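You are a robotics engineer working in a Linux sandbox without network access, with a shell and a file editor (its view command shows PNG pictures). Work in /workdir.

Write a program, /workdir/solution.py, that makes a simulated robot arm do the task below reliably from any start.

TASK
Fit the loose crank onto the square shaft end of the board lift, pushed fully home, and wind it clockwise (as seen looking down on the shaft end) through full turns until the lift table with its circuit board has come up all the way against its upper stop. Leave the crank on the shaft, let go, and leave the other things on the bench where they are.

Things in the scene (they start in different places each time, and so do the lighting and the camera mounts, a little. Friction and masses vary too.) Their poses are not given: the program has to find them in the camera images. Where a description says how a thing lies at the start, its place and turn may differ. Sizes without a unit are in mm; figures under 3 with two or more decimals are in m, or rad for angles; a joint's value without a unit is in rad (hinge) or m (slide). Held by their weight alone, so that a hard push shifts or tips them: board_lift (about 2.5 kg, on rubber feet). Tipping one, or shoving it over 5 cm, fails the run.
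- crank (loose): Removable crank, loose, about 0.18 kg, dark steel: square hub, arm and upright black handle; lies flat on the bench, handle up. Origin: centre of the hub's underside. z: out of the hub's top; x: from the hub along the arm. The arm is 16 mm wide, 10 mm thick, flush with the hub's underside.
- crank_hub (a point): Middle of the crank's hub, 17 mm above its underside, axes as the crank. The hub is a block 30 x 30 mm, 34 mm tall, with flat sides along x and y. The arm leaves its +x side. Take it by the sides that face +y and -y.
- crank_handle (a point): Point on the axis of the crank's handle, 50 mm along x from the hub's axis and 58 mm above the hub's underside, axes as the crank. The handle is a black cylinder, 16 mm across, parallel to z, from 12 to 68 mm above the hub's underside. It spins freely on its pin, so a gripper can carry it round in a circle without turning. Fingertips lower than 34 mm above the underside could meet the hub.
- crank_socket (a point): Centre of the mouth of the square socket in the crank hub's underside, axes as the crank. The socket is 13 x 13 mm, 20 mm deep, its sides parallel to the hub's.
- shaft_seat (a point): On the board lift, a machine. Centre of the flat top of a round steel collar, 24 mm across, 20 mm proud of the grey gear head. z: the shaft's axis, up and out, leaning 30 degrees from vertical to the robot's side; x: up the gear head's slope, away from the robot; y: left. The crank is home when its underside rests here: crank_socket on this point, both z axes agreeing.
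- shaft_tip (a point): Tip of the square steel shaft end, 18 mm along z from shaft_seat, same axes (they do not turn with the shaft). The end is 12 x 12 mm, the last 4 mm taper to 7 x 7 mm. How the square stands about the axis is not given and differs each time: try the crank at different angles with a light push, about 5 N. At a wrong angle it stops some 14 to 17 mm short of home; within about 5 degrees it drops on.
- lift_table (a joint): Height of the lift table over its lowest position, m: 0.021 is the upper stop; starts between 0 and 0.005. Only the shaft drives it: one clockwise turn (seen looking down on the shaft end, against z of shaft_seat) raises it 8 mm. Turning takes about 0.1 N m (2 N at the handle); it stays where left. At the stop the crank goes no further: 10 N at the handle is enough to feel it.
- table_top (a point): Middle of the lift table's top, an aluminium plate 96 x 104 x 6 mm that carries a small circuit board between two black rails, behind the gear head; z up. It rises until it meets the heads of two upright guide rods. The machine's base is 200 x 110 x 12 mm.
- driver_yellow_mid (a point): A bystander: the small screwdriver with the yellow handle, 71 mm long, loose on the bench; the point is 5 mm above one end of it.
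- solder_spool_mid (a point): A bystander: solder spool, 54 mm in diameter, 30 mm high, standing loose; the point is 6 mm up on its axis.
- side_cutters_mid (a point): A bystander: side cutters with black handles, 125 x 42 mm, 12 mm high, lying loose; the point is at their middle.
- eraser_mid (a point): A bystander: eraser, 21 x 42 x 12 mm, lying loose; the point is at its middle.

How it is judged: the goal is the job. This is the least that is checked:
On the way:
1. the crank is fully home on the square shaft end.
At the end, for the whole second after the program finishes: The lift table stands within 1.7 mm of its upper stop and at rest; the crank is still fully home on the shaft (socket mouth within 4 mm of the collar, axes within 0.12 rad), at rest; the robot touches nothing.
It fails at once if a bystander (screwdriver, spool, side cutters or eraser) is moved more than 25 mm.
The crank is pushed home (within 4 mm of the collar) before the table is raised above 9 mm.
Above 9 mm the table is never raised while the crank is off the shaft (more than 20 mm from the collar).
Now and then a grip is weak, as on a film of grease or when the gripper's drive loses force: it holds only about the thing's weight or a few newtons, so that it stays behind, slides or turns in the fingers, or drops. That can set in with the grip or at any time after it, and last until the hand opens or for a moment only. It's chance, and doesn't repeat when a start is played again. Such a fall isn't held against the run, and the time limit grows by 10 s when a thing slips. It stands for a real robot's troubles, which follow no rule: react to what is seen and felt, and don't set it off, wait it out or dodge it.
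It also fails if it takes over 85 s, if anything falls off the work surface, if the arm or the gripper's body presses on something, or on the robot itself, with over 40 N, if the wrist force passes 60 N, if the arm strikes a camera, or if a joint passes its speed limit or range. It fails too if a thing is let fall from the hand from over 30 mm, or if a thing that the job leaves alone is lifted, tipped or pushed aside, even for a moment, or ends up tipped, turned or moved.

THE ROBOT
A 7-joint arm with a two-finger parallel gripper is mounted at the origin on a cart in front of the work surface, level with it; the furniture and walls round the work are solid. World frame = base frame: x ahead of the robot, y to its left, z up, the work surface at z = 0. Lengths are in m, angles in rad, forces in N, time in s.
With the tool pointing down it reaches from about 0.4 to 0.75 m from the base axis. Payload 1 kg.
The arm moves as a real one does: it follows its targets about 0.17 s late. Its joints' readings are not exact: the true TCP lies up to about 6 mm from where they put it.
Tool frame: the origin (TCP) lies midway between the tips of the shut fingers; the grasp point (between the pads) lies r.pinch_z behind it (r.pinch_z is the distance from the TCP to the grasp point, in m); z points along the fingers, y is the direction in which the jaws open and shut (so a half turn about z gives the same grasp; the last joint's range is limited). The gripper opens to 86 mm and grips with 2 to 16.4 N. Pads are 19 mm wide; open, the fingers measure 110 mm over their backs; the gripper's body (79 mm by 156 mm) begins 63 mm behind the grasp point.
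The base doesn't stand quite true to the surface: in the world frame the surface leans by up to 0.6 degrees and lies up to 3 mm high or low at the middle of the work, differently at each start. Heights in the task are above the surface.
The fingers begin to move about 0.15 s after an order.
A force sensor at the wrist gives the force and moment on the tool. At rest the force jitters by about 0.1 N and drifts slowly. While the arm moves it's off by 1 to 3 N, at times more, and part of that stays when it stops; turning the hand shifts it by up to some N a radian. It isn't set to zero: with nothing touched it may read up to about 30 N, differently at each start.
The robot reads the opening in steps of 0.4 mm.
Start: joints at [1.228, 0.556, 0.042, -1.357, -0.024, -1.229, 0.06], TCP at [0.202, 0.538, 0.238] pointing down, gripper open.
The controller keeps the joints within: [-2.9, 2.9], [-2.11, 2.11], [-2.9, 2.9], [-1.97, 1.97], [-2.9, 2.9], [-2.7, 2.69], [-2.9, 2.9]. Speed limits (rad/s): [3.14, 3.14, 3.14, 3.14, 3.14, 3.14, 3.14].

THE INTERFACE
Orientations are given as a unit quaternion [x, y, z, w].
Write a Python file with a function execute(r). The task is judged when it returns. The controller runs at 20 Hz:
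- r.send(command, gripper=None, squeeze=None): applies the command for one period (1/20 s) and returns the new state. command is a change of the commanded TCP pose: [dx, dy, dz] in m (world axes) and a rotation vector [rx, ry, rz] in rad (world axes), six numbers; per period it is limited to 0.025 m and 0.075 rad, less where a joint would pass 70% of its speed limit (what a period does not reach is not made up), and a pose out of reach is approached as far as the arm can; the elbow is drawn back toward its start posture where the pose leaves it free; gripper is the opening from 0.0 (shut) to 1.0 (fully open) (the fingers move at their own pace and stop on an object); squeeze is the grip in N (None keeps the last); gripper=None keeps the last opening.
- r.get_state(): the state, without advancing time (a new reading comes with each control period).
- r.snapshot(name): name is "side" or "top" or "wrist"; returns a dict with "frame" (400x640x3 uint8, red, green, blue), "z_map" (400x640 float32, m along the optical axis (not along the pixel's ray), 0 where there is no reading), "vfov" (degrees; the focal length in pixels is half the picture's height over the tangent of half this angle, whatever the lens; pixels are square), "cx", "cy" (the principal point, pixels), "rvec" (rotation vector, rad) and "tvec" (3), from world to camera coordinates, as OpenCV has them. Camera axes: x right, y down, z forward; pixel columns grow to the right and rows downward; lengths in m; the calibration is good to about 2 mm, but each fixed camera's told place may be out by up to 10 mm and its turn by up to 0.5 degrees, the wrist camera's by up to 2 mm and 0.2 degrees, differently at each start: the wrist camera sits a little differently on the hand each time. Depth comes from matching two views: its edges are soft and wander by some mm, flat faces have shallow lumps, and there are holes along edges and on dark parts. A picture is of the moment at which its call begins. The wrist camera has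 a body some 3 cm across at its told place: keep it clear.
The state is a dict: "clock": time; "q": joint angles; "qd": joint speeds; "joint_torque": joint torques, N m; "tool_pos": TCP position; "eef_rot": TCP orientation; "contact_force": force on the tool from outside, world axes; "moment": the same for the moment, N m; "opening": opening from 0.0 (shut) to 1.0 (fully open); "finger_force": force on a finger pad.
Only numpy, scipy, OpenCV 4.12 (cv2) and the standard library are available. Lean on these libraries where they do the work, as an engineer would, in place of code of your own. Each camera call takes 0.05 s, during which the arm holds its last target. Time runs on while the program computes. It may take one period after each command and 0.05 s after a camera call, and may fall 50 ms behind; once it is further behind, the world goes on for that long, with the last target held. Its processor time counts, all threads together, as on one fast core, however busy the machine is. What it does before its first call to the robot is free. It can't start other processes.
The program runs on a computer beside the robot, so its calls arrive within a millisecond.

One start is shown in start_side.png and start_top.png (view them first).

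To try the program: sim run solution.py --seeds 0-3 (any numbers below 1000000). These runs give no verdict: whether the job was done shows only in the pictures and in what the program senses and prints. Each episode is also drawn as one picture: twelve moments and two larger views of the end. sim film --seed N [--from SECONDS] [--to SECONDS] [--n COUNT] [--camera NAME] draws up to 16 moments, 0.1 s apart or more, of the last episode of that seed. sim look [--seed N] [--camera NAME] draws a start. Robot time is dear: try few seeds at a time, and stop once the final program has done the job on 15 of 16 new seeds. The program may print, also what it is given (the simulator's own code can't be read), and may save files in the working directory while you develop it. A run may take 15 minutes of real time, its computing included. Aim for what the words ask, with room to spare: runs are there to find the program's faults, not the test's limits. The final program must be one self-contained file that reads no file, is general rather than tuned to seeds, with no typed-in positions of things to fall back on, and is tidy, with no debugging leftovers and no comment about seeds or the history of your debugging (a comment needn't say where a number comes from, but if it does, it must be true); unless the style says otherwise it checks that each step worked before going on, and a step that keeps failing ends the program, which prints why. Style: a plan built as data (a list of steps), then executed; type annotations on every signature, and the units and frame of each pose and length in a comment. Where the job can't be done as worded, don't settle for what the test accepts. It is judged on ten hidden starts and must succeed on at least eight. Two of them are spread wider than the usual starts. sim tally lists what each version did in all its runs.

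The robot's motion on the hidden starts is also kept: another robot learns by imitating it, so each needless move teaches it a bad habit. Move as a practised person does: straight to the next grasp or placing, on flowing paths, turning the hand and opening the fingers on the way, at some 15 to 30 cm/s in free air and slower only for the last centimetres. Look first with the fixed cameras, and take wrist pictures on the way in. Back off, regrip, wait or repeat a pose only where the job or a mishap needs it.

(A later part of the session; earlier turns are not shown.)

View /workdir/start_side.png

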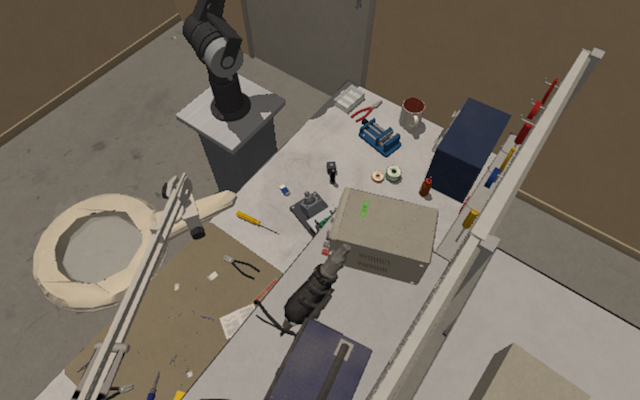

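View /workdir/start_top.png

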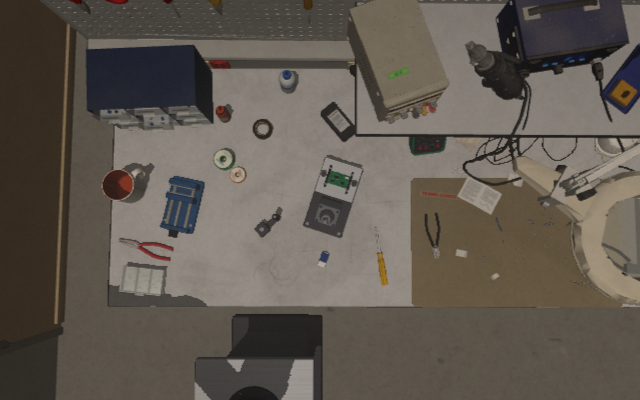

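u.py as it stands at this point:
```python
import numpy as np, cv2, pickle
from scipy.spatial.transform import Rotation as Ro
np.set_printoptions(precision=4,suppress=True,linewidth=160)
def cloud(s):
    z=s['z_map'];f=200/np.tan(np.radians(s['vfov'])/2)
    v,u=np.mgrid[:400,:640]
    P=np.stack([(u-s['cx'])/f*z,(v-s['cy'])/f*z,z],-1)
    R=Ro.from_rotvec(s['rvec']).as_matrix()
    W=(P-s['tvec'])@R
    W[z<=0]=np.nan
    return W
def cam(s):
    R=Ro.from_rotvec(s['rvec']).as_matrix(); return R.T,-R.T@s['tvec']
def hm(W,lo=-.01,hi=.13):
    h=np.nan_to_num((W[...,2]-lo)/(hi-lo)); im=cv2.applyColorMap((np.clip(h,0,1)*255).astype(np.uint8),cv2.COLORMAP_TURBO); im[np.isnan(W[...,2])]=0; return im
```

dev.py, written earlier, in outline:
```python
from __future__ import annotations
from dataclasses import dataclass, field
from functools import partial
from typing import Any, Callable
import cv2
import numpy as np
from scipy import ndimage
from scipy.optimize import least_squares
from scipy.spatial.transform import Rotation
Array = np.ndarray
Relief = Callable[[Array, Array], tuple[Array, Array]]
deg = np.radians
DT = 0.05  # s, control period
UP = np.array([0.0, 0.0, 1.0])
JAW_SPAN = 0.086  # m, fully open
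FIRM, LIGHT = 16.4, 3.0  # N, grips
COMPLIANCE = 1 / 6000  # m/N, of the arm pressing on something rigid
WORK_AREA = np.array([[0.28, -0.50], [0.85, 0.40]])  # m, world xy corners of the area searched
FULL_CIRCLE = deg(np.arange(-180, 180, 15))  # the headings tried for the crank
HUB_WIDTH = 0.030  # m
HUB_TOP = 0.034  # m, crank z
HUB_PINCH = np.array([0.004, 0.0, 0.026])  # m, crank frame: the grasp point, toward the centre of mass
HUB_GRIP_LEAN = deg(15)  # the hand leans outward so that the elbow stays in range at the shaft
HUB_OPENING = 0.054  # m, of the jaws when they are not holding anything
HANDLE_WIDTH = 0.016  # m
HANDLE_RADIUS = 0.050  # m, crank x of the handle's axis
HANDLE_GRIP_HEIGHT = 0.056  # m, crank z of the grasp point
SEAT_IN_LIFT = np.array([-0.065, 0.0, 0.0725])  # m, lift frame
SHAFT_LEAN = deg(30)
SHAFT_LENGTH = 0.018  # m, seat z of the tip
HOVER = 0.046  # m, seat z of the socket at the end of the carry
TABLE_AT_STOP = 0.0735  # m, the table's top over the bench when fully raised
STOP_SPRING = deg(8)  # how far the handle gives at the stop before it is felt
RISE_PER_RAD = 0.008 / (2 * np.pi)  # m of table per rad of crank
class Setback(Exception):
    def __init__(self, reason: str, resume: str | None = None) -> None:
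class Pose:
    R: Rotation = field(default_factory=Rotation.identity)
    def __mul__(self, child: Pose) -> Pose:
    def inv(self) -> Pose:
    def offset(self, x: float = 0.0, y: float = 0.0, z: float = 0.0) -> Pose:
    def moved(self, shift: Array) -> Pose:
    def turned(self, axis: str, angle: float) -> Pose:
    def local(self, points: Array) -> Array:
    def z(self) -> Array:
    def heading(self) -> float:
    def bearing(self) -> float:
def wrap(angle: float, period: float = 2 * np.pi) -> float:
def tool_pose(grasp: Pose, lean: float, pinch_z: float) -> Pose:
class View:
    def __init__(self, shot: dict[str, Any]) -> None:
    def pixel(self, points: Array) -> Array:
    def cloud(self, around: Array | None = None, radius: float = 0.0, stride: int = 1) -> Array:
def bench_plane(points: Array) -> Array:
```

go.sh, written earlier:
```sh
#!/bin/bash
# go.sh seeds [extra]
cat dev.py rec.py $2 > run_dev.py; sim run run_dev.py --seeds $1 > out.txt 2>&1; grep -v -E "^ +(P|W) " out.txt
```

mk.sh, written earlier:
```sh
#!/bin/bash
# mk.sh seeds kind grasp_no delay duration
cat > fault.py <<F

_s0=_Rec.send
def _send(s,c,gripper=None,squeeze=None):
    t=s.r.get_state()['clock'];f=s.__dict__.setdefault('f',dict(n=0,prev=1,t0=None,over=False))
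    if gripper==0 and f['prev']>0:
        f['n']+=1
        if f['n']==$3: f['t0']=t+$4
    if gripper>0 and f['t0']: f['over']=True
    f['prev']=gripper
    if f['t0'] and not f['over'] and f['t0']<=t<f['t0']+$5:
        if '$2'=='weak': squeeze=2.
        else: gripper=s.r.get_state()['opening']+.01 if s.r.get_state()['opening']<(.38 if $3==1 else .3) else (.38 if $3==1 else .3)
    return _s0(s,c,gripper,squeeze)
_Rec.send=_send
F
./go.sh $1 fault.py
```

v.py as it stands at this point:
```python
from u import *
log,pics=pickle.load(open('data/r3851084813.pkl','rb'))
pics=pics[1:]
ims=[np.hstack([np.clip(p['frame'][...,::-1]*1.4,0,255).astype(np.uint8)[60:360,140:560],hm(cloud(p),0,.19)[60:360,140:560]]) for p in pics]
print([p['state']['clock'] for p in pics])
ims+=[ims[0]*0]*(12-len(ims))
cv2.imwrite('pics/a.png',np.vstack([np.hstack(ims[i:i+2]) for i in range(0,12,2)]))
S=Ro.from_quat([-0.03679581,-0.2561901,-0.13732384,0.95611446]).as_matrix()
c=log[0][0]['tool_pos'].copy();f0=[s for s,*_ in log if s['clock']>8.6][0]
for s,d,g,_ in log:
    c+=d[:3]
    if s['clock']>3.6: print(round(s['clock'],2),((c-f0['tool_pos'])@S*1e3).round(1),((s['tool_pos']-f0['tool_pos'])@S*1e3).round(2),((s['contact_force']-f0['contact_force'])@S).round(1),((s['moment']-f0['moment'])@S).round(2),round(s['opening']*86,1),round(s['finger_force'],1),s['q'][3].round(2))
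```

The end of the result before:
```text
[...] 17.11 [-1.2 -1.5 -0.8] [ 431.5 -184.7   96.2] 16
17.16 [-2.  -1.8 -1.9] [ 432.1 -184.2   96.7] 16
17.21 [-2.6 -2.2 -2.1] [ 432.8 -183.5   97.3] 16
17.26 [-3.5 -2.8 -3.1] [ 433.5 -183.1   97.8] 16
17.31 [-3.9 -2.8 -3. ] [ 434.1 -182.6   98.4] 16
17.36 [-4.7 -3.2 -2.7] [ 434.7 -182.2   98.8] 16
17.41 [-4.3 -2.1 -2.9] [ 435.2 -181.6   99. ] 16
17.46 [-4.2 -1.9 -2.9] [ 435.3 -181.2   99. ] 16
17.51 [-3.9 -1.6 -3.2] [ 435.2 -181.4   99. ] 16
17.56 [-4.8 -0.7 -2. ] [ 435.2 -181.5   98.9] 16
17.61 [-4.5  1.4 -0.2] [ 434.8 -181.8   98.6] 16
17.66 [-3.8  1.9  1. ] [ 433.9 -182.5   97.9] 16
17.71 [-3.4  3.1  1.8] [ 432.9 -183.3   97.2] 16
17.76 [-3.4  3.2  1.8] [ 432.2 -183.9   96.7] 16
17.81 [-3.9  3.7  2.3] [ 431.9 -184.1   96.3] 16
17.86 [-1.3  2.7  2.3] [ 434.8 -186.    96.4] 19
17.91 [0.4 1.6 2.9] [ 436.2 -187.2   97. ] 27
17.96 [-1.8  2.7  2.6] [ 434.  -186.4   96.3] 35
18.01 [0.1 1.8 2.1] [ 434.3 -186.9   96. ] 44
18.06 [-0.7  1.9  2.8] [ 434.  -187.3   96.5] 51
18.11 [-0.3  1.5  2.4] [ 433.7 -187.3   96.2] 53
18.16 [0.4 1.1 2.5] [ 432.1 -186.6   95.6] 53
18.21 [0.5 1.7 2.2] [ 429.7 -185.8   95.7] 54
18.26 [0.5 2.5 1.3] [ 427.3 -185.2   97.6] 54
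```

```bash
cd /workdir; ./mk.sh 4 open 2 2.0 0.8; cp out.txt o1.txt
cat > fault2.py <<'E'

_s0=_Rec.send
def _send(s,c,gripper=None,squeeze=None):
    t=s.r.get_state()['clock'];f=s.__dict__.setdefault('f',dict(n=0,prev=1,over=False))
    if gripper==0 and f['prev']>0: f['n']+=1
    if gripper>0 and f['n']: f['over']=True; HUB_PINCH[0]=.004
    f['prev']=gripper
    if f['n']==1 and not f['over']: squeeze=2.
    return _s0(s,c,gripper,squeeze)
_Rec.send=_send
HUB_PINCH[0]=-.004
E
./go.sh 5 fault2.py;  ./mk.sh 3 open 1 2.6 0.5
```

```text
seed 4: ran (24.17 s, 0.17 s of it while the program computed)
  peaks (forces smoothed over 0.04 s; joint_speed as a share of its limit): {'wrist_N': 12.07, 'joint_speed': 0.22}
  printed:
    survey [ 0.562 -0.21   0.069] -17.321670900161074 [ 0.477  0.057 -0.003] 34.52125580276519 0.18261734979607414
    crank seen [ 0.01  -0.009  0.005] 0.779844203036283
    grip 4.6667 [-0.481  1.119 -2.434] [-0.    -0.472  0.   ] 16.31637732141826
    grip 5.6667 [-0.465  1.097 -2.381] [-0.    -0.623  0.   ] 16.315032129423344
    shaft 5.6667 [-2.314  1.422  3.454] 40.68195952792886 False [-35.65   88.363  70.701]
    grip 6.7667 [-0.661  1.172 -2.464] [ 0.   -0.67  0.  ] 16.316748288300005
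    shaft 6.7667 [0.367 0.7   0.467] 44.69714068751335 True [-10.042  16.434  47.16 ]
    grip 7.7667 [-0.663  1.083 -2.412] [-0.    -0.627  0.   ] 16.31809951406467
    home 9.7167 (array([ 0.178, -0.056,  0.41 ]), np.float64(0.23704043466203972)) 0.0
    mounted 10.6667 [-0.042  0.639  0.319] 0.10370180318143828 0.4820146170866596 0.0180070851948914
    wind 11.5167 810.318833770113
    stop 14.0667 405.10891824134865 [-0.231 -0.094  1.373]
    14.1 s, wind to the stop: the handle slipped out
    mounted 15.1667 [ 0.149 -1.129  0.987] 5.970361864042643 140.74327583711238 0.012098300769813677
    wind 17.4667 544.4235346416154
    stop 21.4167 -7.934589823270504 [ 1.124 -0.166  3.405]
    mounted 22.8167 [ 0.234 -0.91  -0.364] 0.9376235771067515 -5.439515321301271 9.270372779186797e-05
    done: the table is at its stop and the crank is home
    saved data/r5099653817.pkl
seed 4 drawn, picture: /workdir/pics/film_19_4.png
1 run
seed 5: ran (24.46 s, 0.11 s of it while the program computed)
  peaks (forces smoothed over 0.04 s; joint_speed as a share of its limit): {'wrist_N': 9.84, 'joint_speed': 0.31}
  printed:
    survey [ 0.53  -0.193  0.067] -9.507851732969215 [ 0.49  -0.043 -0.004] -57.664026251554795 0.08988517587491006
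    crank seen [ 0.003 -0.006  0.006] -0.7432402896888561
    grip 5.0083 [-4.229  1.73  -0.893] [ 0.    57.062  0.   ] 1.9999284425284714
    5.0 s, carry it to the shaft: the crank slid in the fingers
    crank seen [ 0.001  0.    -0.   ] -0.6220076535235666
    grip 10.1083 [ 0.04   1.727 -0.269] [ 0.    -0.525  0.   ] 16.32121592760086
    grip 10.5583 [ 0.264  1.691 -0.24 ] [ 0.    -0.293  0.   ] 16.31855495274067
    shaft 10.5583 [-2.343 -1.714  1.939] 73.70208214217978 False [-17.758  98.568  59.014]
    grip 11.0083 [ 0.124  1.786 -0.239] [ 0.    -0.333  0.   ] 16.31877640262246
    shaft 11.0083 [ 1.023  0.297 -0.09 ] 75.67671867436843 True [ 1.009 34.701 50.199]
    grip 12.0083 [ 0.069  1.629 -0.313] [ 0.    -0.329  0.   ] 16.318922471255064
    home 14.0083 (array([ 0.025, -0.203,  0.295]), np.float64(0.09130606976002)) 0.0
    mounted 14.9083 [ 0.211 -0.08  -0.23 ] 0.9099924501195716 2.3735757571061256 0.02097681679712768
    wind 15.7583 943.9567558707455
    stop 21.7083 -2.097806083144244 [0.932 1.402 0.699]
    mounted 23.1083 [1.505 1.612 0.62 ] 5.550482757227483 5.5695892715131015 None
    done: the table is at its stop and the crank is home
    saved data/r5136283465.pkl
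seed 5 drawn, picture: /workdir/pics/film_20_5.png
1 run
seed 3: ran (12.02 s, 0.77 s of it while the program computed)
  peaks (forces smoothed over 0.04 s; joint_speed as a share of its limit): {'wrist_N': 10.08, 'joint_speed': 0.35}
  printed:
    survey [ 0.485 -0.229  0.075] 3.6557226326758636 [ 0.454 -0.036  0.001] 27.664426899458512 0.18057580064055864
    crank seen [ 0.003  0.006 -0.002] -3.102334015742079
    grip 4.9167 [-0.318  1.069 -1.852] [-0.    -1.367  0.   ] 16.308738039806485
    grip 5.5167 [-0.414  1.247 -1.864] [ 0.    -1.599  0.   ] 16.307228207588196
    shaft 5.5167 [-4.04  -2.536  0.052] 58.70276129880177 False [  9.736 103.548  47.776]
    grip 5.9167 [-0.535  1.271 -1.911] [ 0.   -1.53  0.  ] 16.30593433510512
    shaft 5.9167 [-0.496  0.293  0.775] 62.154483292254355 True [10.605 35.9   50.322]
    no grip 6.9167
    6.9 s, lower it to the tip: the crank slid in the fingers
    7.0 s, draw the crank off: the crank left the fingers
    refind [ 0.349 -0.319 -0.003] 169.1572910380492 0.4415977861513988
    lying -1 [0.666 0.037 0.002] -136.6072605907619 0.589949355501764
    8.4 s, find the crank again: the crank is nowhere to be seen standing or on its side
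    refind [ 0.309 -0.312 -0.004] -8.95119139063317 0.4375300437439174
    lying -1 [0.657 0.064 0.002] -22.271007182328212 0.590946373816047
    9.1 s, find the crank again: the crank is nowhere to be seen standing or on its side
    refind [0.548 0.175 0.001] -179.99999983747944 0.5585064848230039
    lying 1 [0.555 0.154 0.001] -12.111018846139213 0.5682161285142053
    9.8 s, find the crank again: the crank is nowhere to be seen standing or on its side
    refind [0.613 0.156 0.002] 97.0812449812415 0.5966799403954108
    lying -1 [0.598 0.153 0.002] 95.67521350431795 0.5500937785832831
    10.5 s, find the crank again: the crank is nowhere to be seen standing or on its side
    giving up: 'find the crank again' keeps failing
    saved data/r5160055684.pkl
seed 3 drawn, picture: /workdir/pics/film_21_3.png
1 run
```

View /workdir/pics/film_21_3.png

```bash
cd /workdir; sim film --seed 4 --from 12.8 --to 17.5 --n 16 --camera wrist; grep -E "^ +W" o1.txt | sed -n 28,56p
```

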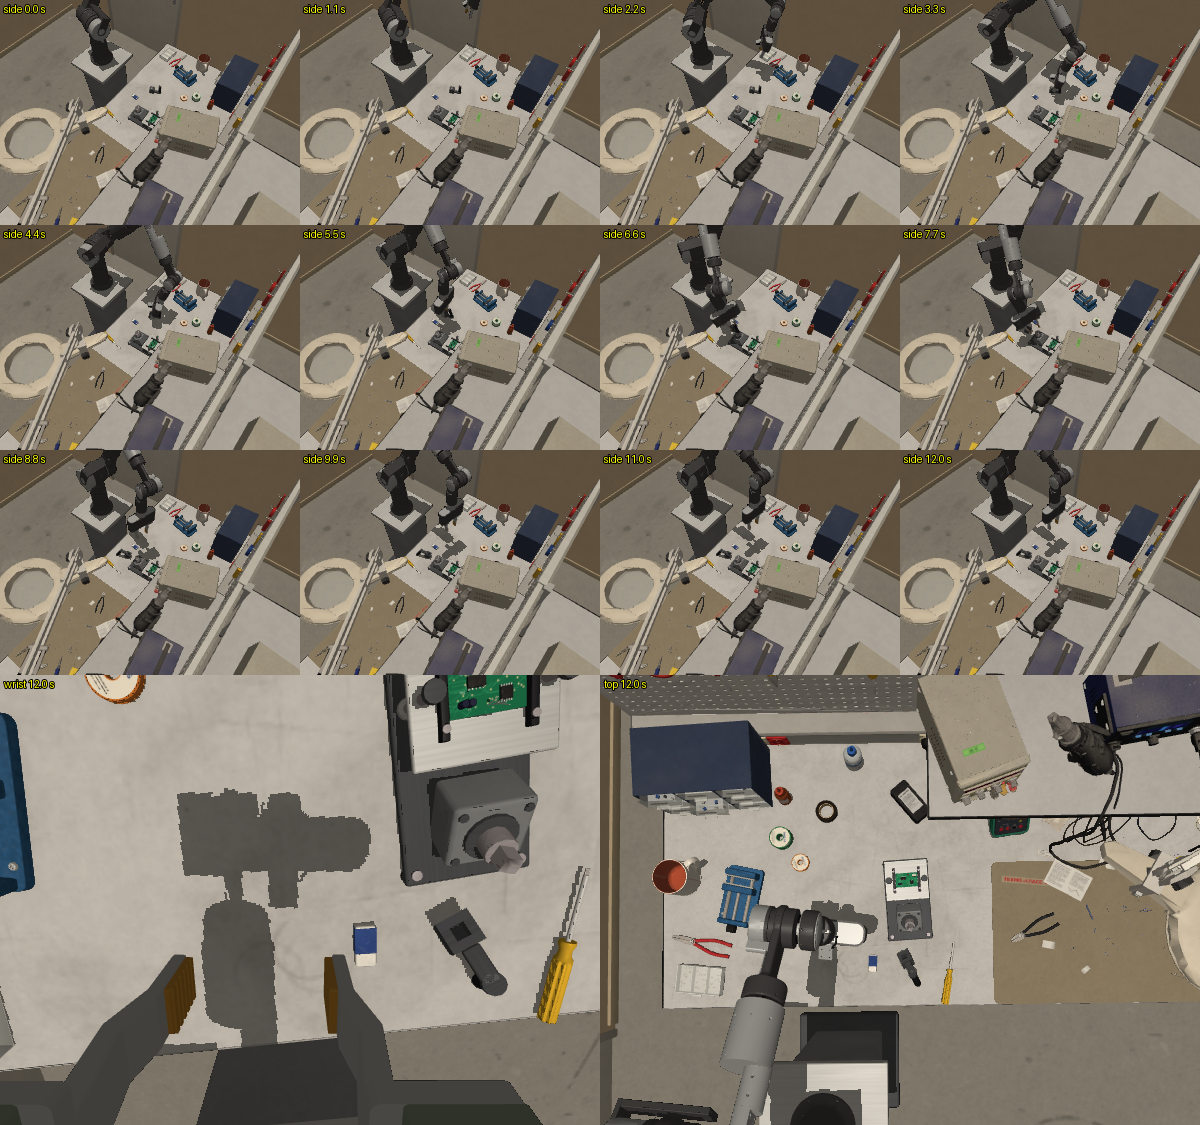

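```text
picture: /workdir/pics/part_2_4.png
      W 12.8667 602 3.3 50.7 54.9 [2.  2.7 4.9] 15.5 -1.73 [0.1 0.  1.2]
      W 12.9167 593 3.3 50.5 54.9 [2.9 4.8 6.3] 15.5 -1.75 [ 0.1 -0.   1.2]
      W 12.9667 583 3.3 50.5 54.9 [2.5 4.6 7.3] 15.5 -1.77 [ 0.  -0.   1.2]
      W 13.0167 574 3.3 50.4 54.9 [1.7 4.4 7.6] 15.5 -1.78 [-0.  -0.1  1.3]
      W 13.0667 565 3.3 50.2 54.8 [2.2 4.5 7.2] 15.5 -1.79 [-0.1 -0.1  1.4]
      W 13.1167 555 3.3 50.1 54.8 [2.6 5.3 6.2] 15.5 -1.79 [-0.1 -0.1  1.4]
      W 13.1667 546 3.3 49.9 54.9 [2.5 4.1 6.1] 15.5 -1.79 [-0.2 -0.1  1.5]
      W 13.2167 536 3.3 49.5 54.6 [2.4 2.6 0.6] 16.2 -1.79 [-0.2 -0.1  1.5]
      W 13.2667 527 3.3 48.1 54.7 [1.7 1.3 0.8] 16.2 -1.78 [-0.2 -0.1  1.5]
      W 13.3167 517 3.3 46.4 55.6 [2.5 0.5 0.7] 16.2 -1.76 [-0.2 -0.1  1.5]
      W 13.3667 508 3.3 45.6 55.7 [ 2.3 -0.1 -1.2] 16.2 -1.75 [-0.2 -0.1  1.5]
      W 13.4167 498 3.3 45.2 55.5 [ 1.9 -1.4 -2.2] 17.0 -1.73 [-0.2 -0.1  1.5]
      W 13.4667 489 3.3 45.3 55.6 [-0.2 -1.8 -0.5] 17.0 -1.7 [-0.2 -0.1  1.5]
      W 13.5167 479 3.3 47.3 55.9 [-0.1  0.1  0.3] 17.0 -1.68 [-0.2 -0.1  1.4]
      W 13.5667 470 3.3 48.3 56.1 [ 0.5  1.9 -0.7] 17.0 -1.66 [-0.2 -0.1  1.4]
      W 13.6167 461 3.3 47.4 56.5 [ 1.5  0.6 -0.1] 17.7 -1.63 [-0.2 -0.1  1.4]
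      W 13.6667 451 3.3 47.9 56.6 [0.6 0.4 0.9] 17.7 -1.61 [-0.2 -0.1  1.4]
      W 13.7167 442 3.3 49.5 56.5 [ 0.5  0.2 -0.1] 17.7 -1.59 [-0.2 -0.1  1.4]
      W 13.7667 432 3.3 50.5 56.3 [ 0.7 -0.4 -0.2] 17.7 -1.57 [-0.2 -0.1  1.4]
      W 13.8167 423 3.3 50.5 56.3 [-0.3  0.4 -0.9] 18.4 -1.55 [-0.2 -0.1  1.4]
      W 13.8667 413 3.3 50.3 56.3 [ 0.3 -0.1 -0.9] 18.4 -1.53 [-0.2 -0.1  1.4]
      W 13.9167 404 3.3 50.2 56.4 [ 0.   0.3 -0.6] 18.4 -1.52 [-0.2 -0.1  1.4]
      W 13.9667 394 3.3 50.2 56.4 [0.5 0.3 0.5] 18.4 -1.51 [-0.2 -0.1  1.4]
      W 14.0167 385 3.3 50.1 56.3 [0.1 0.2 1.3] 14.4 -1.5 [-0.2 -0.1  1.4]
      W 14.0667 375 3.3 50.1 56.3 [ 1.4  0.7 -0.7] 7.2 -1.5 [-0.2 -0.1  1.4]
      W 17.4667 544 0.0 50.2 55.6 [-0.3  0.1  0.5] 15.5 -1.8 [0. 0. 0.]
      W 17.5167 544 0.3 50.2 55.6 [-0.4  0.3  0.7] 15.5 -1.8 [0. 0. 0.]
      W 17.5667 542 0.6 50.2 55.6 [-0.2  0.2  0.7] 15.5 -1.8 [0. 0. 0.]
      W 17.6167 539 0.9 50.1 55.5 [-0.1  0.6  1.2] 15.5 -1.8 [0. 0. 0.]
```

```bash
cd /workdir; ./go.sh 10-17 | grep -v -E "saved|drawn|printed|crank seen"
```

```text
seed 10: ran (19.67 s, 0.17 s of it while the program computed)
  peaks (forces smoothed over 0.04 s; joint_speed as a share of its limit): {'wrist_N': 9.82, 'joint_speed': 0.26}
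    survey [ 0.513 -0.229  0.073] -11.133869068937463 [0.561 0.001 0.003] 2.966859055079952 0.13841324840331487
    grip 5.025 [ 0.151 -0.253 -3.498] [-0.    -0.765 -0.   ] 16.39451891183853
    grip 5.875 [-0.15  -0.032 -3.461] [ 0.    -0.915  0.   ] 16.39411067124456
    shaft 5.875 [-1.408 -1.905  3.166] 54.72061522858266 False [ 13.598 100.2    45.836]
    grip 6.425 [-0.187 -0.094 -3.61 ] [ 0.    -0.807  0.   ] 16.392353978008032
    shaft 6.425 [0.182 0.493 0.399] 50.369514997451525 True [ 8.888 20.197 48.305]
    grip 7.425 [-0.165  0.026 -3.518] [-0.    -0.781 -0.   ] 16.39400830026716
    home 9.725 (array([ 0.022, -0.069,  0.118]), np.float64(0.0028990024654826567)) 0.0
    mounted 10.625 [ 0.954  0.156 -0.005] 0.41772520852324563 -1.0378719927685578 0.018368304788534122
    wind 11.475 826.5737154840355
    stop 16.875 -1.2827908754817556 [0.499 0.678 1.37 ]
    mounted 18.325 [ 0.522 -0.149  1.109] 5.138704405241277 2.6062279893737275 0.00044292793272945885
    done: the table is at its stop and the crank is home
seed 11: ran (19.27 s, 0.12 s of it while the program computed)
  peaks (forces smoothed over 0.04 s; joint_speed as a share of its limit): {'wrist_N': 10.32, 'joint_speed': 0.28}
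    survey [ 0.501 -0.211  0.067] -6.217694448066828 [ 0.411  0.013 -0.006] -5.964423859618041 0.16753519021047847
    grip 4.675 [-0.839  1.586 -1.895] [-0.   -1.31 -0.  ] 16.220155376940966
    grip 5.525 [-0.895  1.549 -1.979] [-0.    -1.623 -0.   ] 16.2189907184802
    shaft 5.525 [-3.903  0.55   2.619] 68.3113298689354 False [-22.372  86.125  66.884]
    grip 5.875 [-0.877  1.619 -1.925] [-0.    -1.474 -0.   ] 16.21730091283098
    shaft 5.875 [-0.54  -0.07   0.046] 64.48338936090045 True [ 1.054 34.577 52.19 ]
    grip 6.875 [-0.82   1.751 -1.913] [-0.   -1.53 -0.  ] 16.217532847076654
    home 8.925 (array([-0.015, -0.03 , -0.001]), np.float64(0.11321899759490632)) 0.0
    mounted 9.825 [-0.029  0.198 -0.289] 1.5802539852971471 0.2988012378997129 0.020771390079677543
    wind 10.675 934.7125535854894
    stop 16.525 -0.32287244208183613 [ 0.823  1.234 -0.959]
    mounted 17.925 [ 0.873 -0.626  0.947] 6.376835241839936 5.430972339796309 None
    done: the table is at its stop and the crank is home
seed 12: ran (18.99 s, 0.09 s of it while the program computed)
  peaks (forces smoothed over 0.04 s; joint_speed as a share of its limit): {'wrist_N': 8.58, 'joint_speed': 0.24}
    survey [ 0.511 -0.198  0.073] 8.566624874650485 [ 0.528  0.004 -0.   ] 11.796917007165067 0.14295151662785446
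    grip 4.8417 [ 0.466  0.86  -2.96 ] [ 0.    -1.662  0.   ] 16.327732829377055
    grip 5.5917 [ 0.299  0.781 -3.168] [-0.    -1.346  0.   ] 16.32730278884992
    shaft 5.5917 [-3.196  0.396  1.696] 89.99985914410944 False [31.795 94.026 36.357]
    grip 6.0917 [ 0.272  0.893 -3.037] [ 0.    -1.492  0.   ] 16.327148058917373
    shaft 6.0917 [0.355 0.19  0.802] 3.5669957825690957 True [ 6.399 23.669 48.039]
    grip 7.0917 [ 0.254  0.805 -2.982] [ 0.    -1.636  0.   ] 16.327962724026293
    home 9.1417 (array([0.282, 0.162, 0.622]), np.float64(0.029843428839899076)) 0.0
    mounted 10.0417 [1.071 1.205 0.043] 1.3735694778242875 -1.3283112362032137 0.01699018761751156
    wind 10.8917 764.5584427880201
    stop 16.2417 -14.49480464963743 [-0.549  1.538  0.42 ]
    mounted 17.6417 [ 0.69  -0.283 -0.563] 0.9028596867501266 -0.5009186254095004 -4.1038143554758544e-05
    done: the table is at its stop and the crank is home
seed 13: ran (8.2 s, 0.85 s of it while the program computed)
  peaks (forces smoothed over 0.04 s; joint_speed as a share of its limit): {'wrist_N': 1.74, 'joint_speed': 0.23}
    survey [ 0.564 -0.104  0.075] -9.847554182443572 [0.53  0.065 0.004] 147.1626811693948 0.4545013106652202
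    2.9 s, take the hub: the crank is not where it was expected
    refind [0.525 0.055 0.002] 143.6935744091561 0.45192830942727574
    lying 1 [0.512 0.068 0.002] -134.00524824116704 0.40902373299466505
    4.5 s, find the crank again: the crank is nowhere to be seen standing or on its side
    refind [0.525 0.055 0.002] 140.69333027731787 0.4470771327062147
    lying 1 [0.513 0.069 0.002] -136.44867433116667 0.3979884093882381
    5.2 s, find the crank again: the crank is nowhere to be seen standing or on its side
    refind [0.525 0.055 0.002] -128.4203562016994 0.4314772556369402
    lying 1 [0.512 0.068 0.002] -135.91592791432294 0.3929935678181998
    6.0 s, find the crank again: the crank is nowhere to be seen standing or on its side
    refind [0.525 0.056 0.002] -137.85025223489805 0.44850457491466333
    lying 1 [0.513 0.069 0.002] -137.29053328636797 0.4002346883062433
    6.7 s, find the crank again: the crank is nowhere to be seen standing or on its side
    giving up: 'find the crank again' keeps failing
seed 14: ran (19.95 s, 0.2 s of it while the program computed)
  peaks (forces smoothed over 0.04 s; joint_speed as a share of its limit): {'wrist_N': 12.26, 'joint_speed': 0.29}
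    survey [ 0.524 -0.199  0.071] 14.437498761730092 [ 0.529  0.085 -0.003] 10.471269104882277 0.2806881395629862
    grip 4.75 [ 0.137  1.685 -2.812] [-0.    -1.151 -0.   ] 16.320406272425316
    grip 5.9 [-0.025  1.538 -2.676] [ 0.    -1.444 -0.   ] 16.31984368475969
    shaft 5.9 [-6.254  0.896  2.23 ] 36.99383256934221 False [29.935 90.373 36.923]
    grip 6.8 [-0.071  1.573 -2.745] [ 0.    -1.537 -0.   ] 16.31820347662142
    shaft 6.8 [-0.804  0.651  0.447] 25.224512762343725 True [15.756 13.4   48.488]
    grip 7.8 [-0.017  1.715 -2.725] [ 0.   -1.49  0.  ] 16.318776950065512
    home 10.1 (array([-0.199,  0.415, -0.084]), np.float64(0.1324272546192621)) 0.05
    mounted 11.05 [ 0.714  0.383 -0.389] 0.6839892520628269 1.0907947653211667 0.017917448798746946
    wind 11.9 806.2851959436125
    stop 17.1 2.2091443034968563 [0.978 0.992 0.405]
    mounted 18.6 [ 1.578 -0.177  0.638] 5.103068805047415 3.137273349462747 0.00020270281476593432
    done: the table is at its stop and the crank is home
seed 15: ran (19.77 s, 0.17 s of it while the program computed)
  peaks (forces smoothed over 0.04 s; joint_speed as a share of its limit): {'wrist_N': 10.76, 'joint_speed': 0.26}
    survey [ 0.539 -0.214  0.074] -17.80392553889623 [0.423 0.044 0.005] -1.6274656429408083 0.21159035973645166
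    grip 4.6167 [-0.883 -0.792 -2.545] [-0.    -0.895 -0.   ] 16.30797038631499
    grip 5.6167 [-1.069 -0.65  -2.487] [-0.    -1.004  0.   ] 16.308083997773792
    shaft 5.6167 [-3.154 -4.208  4.768] 50.68233177958888 False [-41.56   81.326  74.785]
    grip 6.5667 [ 0.041 -0.706 -0.716] [-0.     2.058  0.   ] 16.398926842957735
    shaft 6.5667 [-0.31  -0.692  0.495] 44.79587702556415 True [ 7.505 16.502 43.435]
    grip 7.5667 [-0.07  -0.751 -0.662] [-0.     1.935  0.   ] 16.39953637495637
    home 9.7667 (array([-0.009, -0.099,  0.301]), np.float64(0.06088556675085568)) 0.0
    mounted 10.6667 [ 0.146 -0.624  0.056] 0.622769207063268 -0.765738581423024 0.01822070654878921
    wind 11.5167 819.9317946955144
    stop 16.9667 -4.599608604439567 [0.296 0.556 0.992]
    mounted 18.4167 [0.686 1.023 0.724] 5.03389253930334 2.892583534296682 None
    done: the table is at its stop and the crank is home
seed 16: ran (19.42 s, 0.12 s of it while the program computed)
  peaks (forces smoothed over 0.04 s; joint_speed as a share of its limit): {'wrist_N': 9.85, 'joint_speed': 0.34}
    survey [ 0.497 -0.167  0.079] -5.797879638760149 [0.451 0.071 0.004] -42.24429858884364 0.17433116114028827
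    grip 4.625 [-1.123  0.916 -4.104] [ 0.    -1.281  0.   ] 16.197483278810978
    grip 5.475 [-1.25   0.903 -4.216] [ 0.    -1.165  0.   ] 16.19681661017239
    shaft 5.475 [-3.968  0.662  0.691] 38.51972560215879 False [ -8.824 100.585  59.66 ]
    grip 6.475 [-1.434  0.952 -4.318] [ 0.    -1.133  0.   ] 16.19102669879794
    shaft 6.475 [-1.223 -0.408  0.43 ] 32.53562322044329 True [15.449 12.1   49.623]
    grip 7.475 [-1.26   0.929 -4.222] [ 0.    -1.124  0.   ] 16.19088294915855
    home 9.725 (array([ 0.303, -0.145, -0.003]), np.float64(0.26979289370196574)) 0.0
    mounted 10.625 [ 0.976 -0.008 -0.572] 0.6325931878956904 -4.629498854765767 0.018050940506822086
    wind 11.475 812.2923228069939
    stop 16.625 4.0909058484905385 [1.274 1.557 0.032]
    mounted 18.075 [1.898 0.246 0.379] 5.12854318953073 3.5347805410215156 None
    done: the table is at its stop and the crank is home
seed 17: ran (19.68 s, 0.13 s of it while the program computed)
  peaks (forces smoothed over 0.04 s; joint_speed as a share of its limit): {'wrist_N': 8.89, 'joint_speed': 0.19}
    survey [ 0.524 -0.222  0.069] -5.783510883346578 [ 0.439  0.082 -0.001] 39.73529980819181 0.2615608207892768
    grip 4.4833 [-0.443  0.771 -2.193] [ 0.    -1.281  0.   ] 16.356314281001687
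    grip 5.6833 [-0.66   0.806 -2.192] [ 0.    -1.318  0.   ] 16.355223865248263
    shaft 5.6833 [-3.496 -3.324  4.012] 44.57771289670788 False [-16.373  96.574  62.421]
    grip 6.4333 [-0.529  0.771 -2.255] [-0.    -1.372  0.   ] 16.35389203671366
    shaft 6.4333 [-1.659 -1.075  0.16 ] 37.88893122424275 True [12.754 14.982 48.282]
    grip 7.4333 [-0.636  0.816 -2.288] [-0.    -1.299  0.   ] 16.35462201666087
    home 9.4833 (array([-0.788, -0.046,  0.091]), np.float64(0.16599369128257396)) 0.0
    mounted 10.4333 [ 0.056 -0.255 -0.216] 0.21516674435940986 -6.228576079288696 0.02013132714885544
    wind 11.2833 905.9097216984946
    stop 16.9333 1.8559769548157021 [0.892 1.146 1.038]
    mounted 18.3333 [2.498 1.636 0.54 ] 5.639055395759391 7.043619874325785 None
    done: the table is at its stop and the crank is home
8 run
```

```bash
cd /workdir; grep saved out.txt; f=$(grep saved out.txt | sed -n 4p | awk '{print $2}'); cat > v.py <<E
from u import *
log,pics=pickle.load(open('$f','rb'))
s=pics[0];W=cloud(s)
a=cv2.resize(np.hstack([s['frame'][120:290,200:400,::-1],hm(W)[120:290,200:400]]),None,fx=3.2,fy=3.2,interpolation=0)
p=pics[-1];cv2.imwrite('pics/a.png',np.vstack([a,np.hstack([p['frame'][...,::-1],hm(cloud(p))])]))
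E
python3 v.py
```

View /workdir/pics/a.png

```text
    saved data/r5213084961.pkl
    saved data/r5215817461.pkl
    saved data/r5212110146.pkl
    saved data/r5203348551.pkl
    saved data/r5230041320.pkl
    saved data/r5242400888.pkl
    saved data/r5240151340.pkl
    saved data/r5242884029.pkl
```

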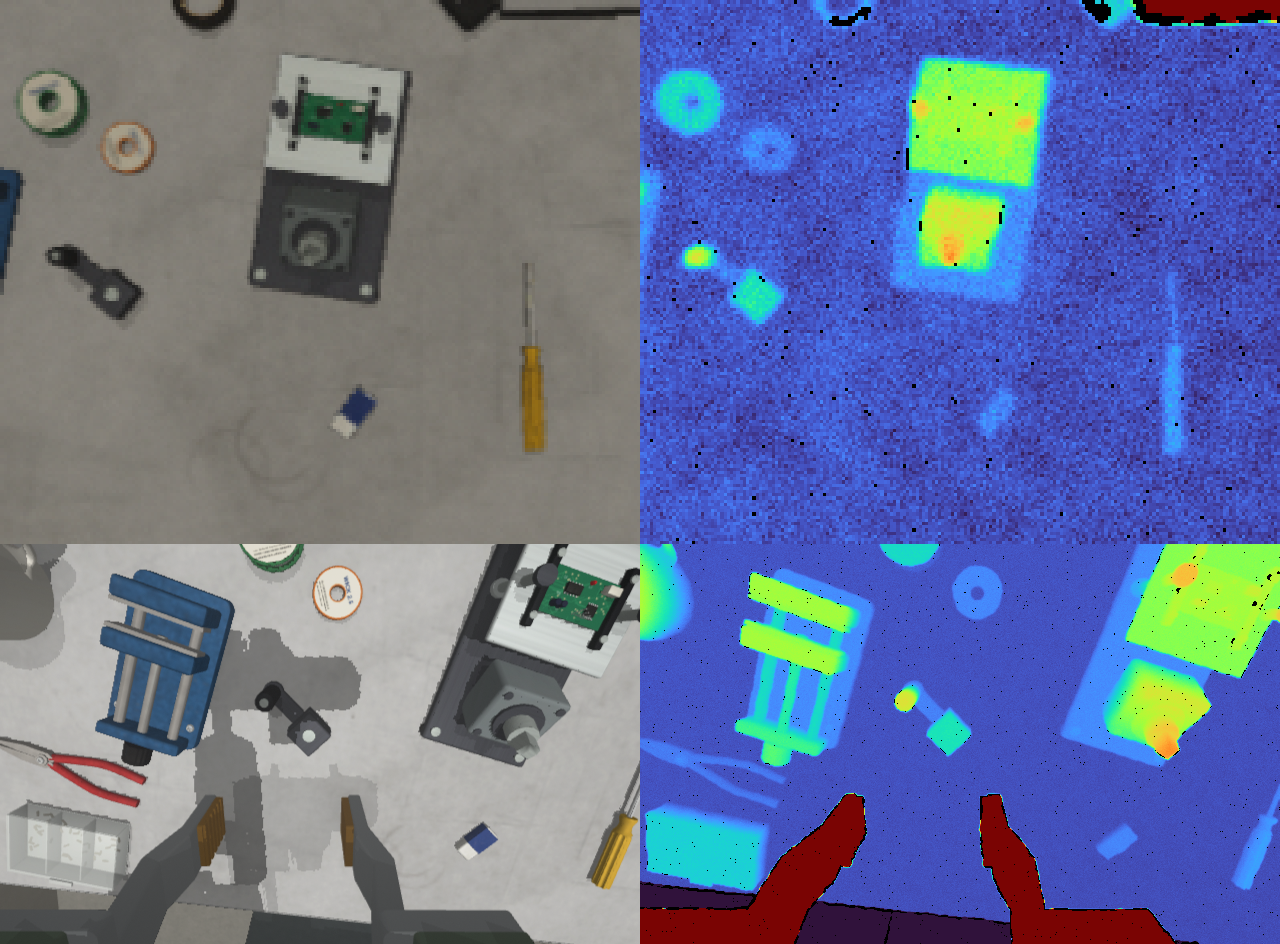

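```bash
cd /workdir; cat > t9.py <<'E'
from u import *; from dev import *; import glob,time
log,pics=pickle.load(open('data/r5203348551.pkl','rb'))
m=HeightMap(View(pics[0]).cloud(),WORK_AREA)
for a in (30,45,52,60,150): c,e=m.find(crank_relief,.075,deg([a]));print(a,c.p,np.degrees(c.heading),e)
i,j=((np.array([.53,.065])-WORK_AREA[0])/.004).astype(int);print((m.h[i-5:i+16,j-6:j+19]*1000).round().astype(int))
E
python3 t9.py
```

```text
30 [ 0.362  -0.4622  0.0016] 38.989844195682295 0.616834719301187
45 [0.532  0.0685 0.0036] 52.16232200303747 0.3609608903695996
52 [0.532  0.0684 0.0036] 52.187542663997114 0.36096123683919357
60 [0.5323 0.0685 0.0036] 52.904266720122735 0.3598153311792291
150 [0.5303 0.0651 0.0036] 147.3356560811812 0.45445908453144146
[[-7 -2 -2  1  1  6 22 14  6  2  1  1  1  1  2  2 -1  4  0 -1  2 -1  1  0 -2]
 [-3  0 -2 -1  5 22 28 27 16  9  4  1  3 -4  0  5  0  3 -1 -1 -1 -2  0  0 -2]
 [-2  2  2  0 17 33 31 29 24 15  8  5  3  2  0  2  0 -1  1 -1  1  0  4 -3 -4]
 [ 1 -2  2 18 32 35 33 37 26 24 15  8 -1  1 -3  2 -1  2  1 -3  1 -3 -3 -3 -2]
 [-2  4 24 34 33 34 36 35 35 31 23 18 15  3  1  3 -3  1 -2 -4  1 -2 -2 -2 -3]
 [ 1 12 30 30 32 35 33 35 33 37 31 27 20  9  3 -1 -1  0  0 -2 -1 -2  0 -3 -1]
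 [-3  6 27 33 31 29 37 31 34 28 29 25 12 11  0 -4 -1  1 -3 -2 -3 -7 -2 -3 -2]
 [-3  3 15 29 34 34 31 35 33 28 23 16  6  6 -4 -7 -3 -4 -3 -3 -1 -2 -2 -2 -3]
 [-6 -1  2 11 27 31 32 38 30 30 20 12  7  3  1  0  1  2 -2 -8  0 -7 -3  2  4]
 [-2 -1  3  1  7 22 31 35 32 21 13 12 10  3  5  2 -1 -2 -3 -3 -1 -4 -1 -1  2]
 [-2 -2  0  3  1  7 17 28 26 15 13  6  9 10 10  2  1 -1  0 -9  1  5  0 -1  2]
 [-2 -4 -1 -1  2  6  7 18 22 22 10 11 11  9 10  4  6  4  3  2  4  6  2 -2  1]
 [-1 -1  2  0  1  4  2  3  7  4  3  1  7  4 10 22 30 33 38 32 29 21 21  6  3]
 [ 0 -3  2  6  3  4  2  2  0  1  0 -2  1  1  7 34 64 67 60 60 44 44 18  7  5]
 [-2 -4  2 -1  3  2  2  1 -3  2 -2  0 -2 -1  3 39 68 65 58 50 44 44 23  7  1]
 [-2 -1  3  0  4  1  3 -3  2  0  1 -3  1 -3 -1 27 56 56 54 54 35 35 15 15  1]
 [-2 -2  1  0 -2  1  0 -4 -3  1 -4 -4 -4 -2 -3 12 33 32 36 36 29 16 16  5 -2]
 [-1  2 -2  1  3  2  1  1  4 -1  5 -2 -4  0 -3 -1  6 10 10 10 13  7  7 -4  0]
 [-4 -2  0  1  0  2 -1  1  1 -3  7 -1  6  1 -5 -3 -1  2 -2 -1 -1 -5  1  1 -1]
 [ 0 -2  0 -4  3 -2  0  0  0  1  1 -2  1  0  1  1 -1  1 -2 -1  1  2 -1 -1  1]
 [ 2 -1  3 -1 -1  0  0  1  2 -1  3 -2  3  2 -1  0 -2  1  0  0 -4  2 -3 -2 -2]]
```

```bash
cd /workdir; cat > t9.py <<'E'
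from u import *; from dev import *; import glob,time
tops={}
for f in sorted(glob.glob('data/r*.pkl')):
    log,pics=pickle.load(open(f,'rb'));tops[round(pics[0]['cx'],3)]=pics[0]
pickle.dump(list(tops.values()),open('tops.pkl','wb'))
def mk(fat,band,ring,hh):
    def rel(x,y):
        hub=np.maximum(abs(x),abs(y))-.015;arm=np.maximum(abs(x-.025)-.025,abs(y)-.008);han=np.hypot(x-.05,y)-.008
        h=np.select([han<fat,hub<fat,arm<fat],[hh,.034,.010],0.)
        d=np.minimum(hub,han)
        return h,(np.minimum(d,arm)<ring)&((d<fat)|(d>band))
    return rel
for name,rel in (('old',crank_relief),('a',mk(0,.008,.016,.06)),('b',mk(.001,.010,.018,.06)),('c',mk(.002,.002,.014,.06)),('d',mk(0.002,.009,.016,.055))):
    out=[]
    for s in tops.values():
        m=HeightMap(View(s).cloud(),WORK_AREA);c,e=m.find(rel,.08,deg(np.arange(-180,180,10)))
        e3=m.find(rel,.08,c.heading+deg(np.arange(60,301,20)))[1]
        i,j=((c.offset(.02).p[:2]-WORK_AREA[0])/.004).astype(int);m.h[i-13:i+14,j-13:j+14]=0;e2=m.find(rel,.08,FULL_CIRCLE)[1]
        out.append((np.degrees(c.heading),e,e3,e2))
    print(name);print(np.array(out).T.round(2))
E
python3 t9.py
```

```text
old
[[39.74]
 [ 0.26]
 [ 0.43]
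 [ 0.67]]
a
[[41.04]
 [ 0.06]
 [ 0.36]
 [ 0.52]]
b
[[41.15]
 [ 0.03]
 [ 0.43]
 [ 0.47]]
c
[[38.88]
 [ 0.06]
 [ 0.38]
 [ 0.49]]
d
[[39.35]
 [ 0.04]
 [ 0.33]
 [ 0.4 ]]
```

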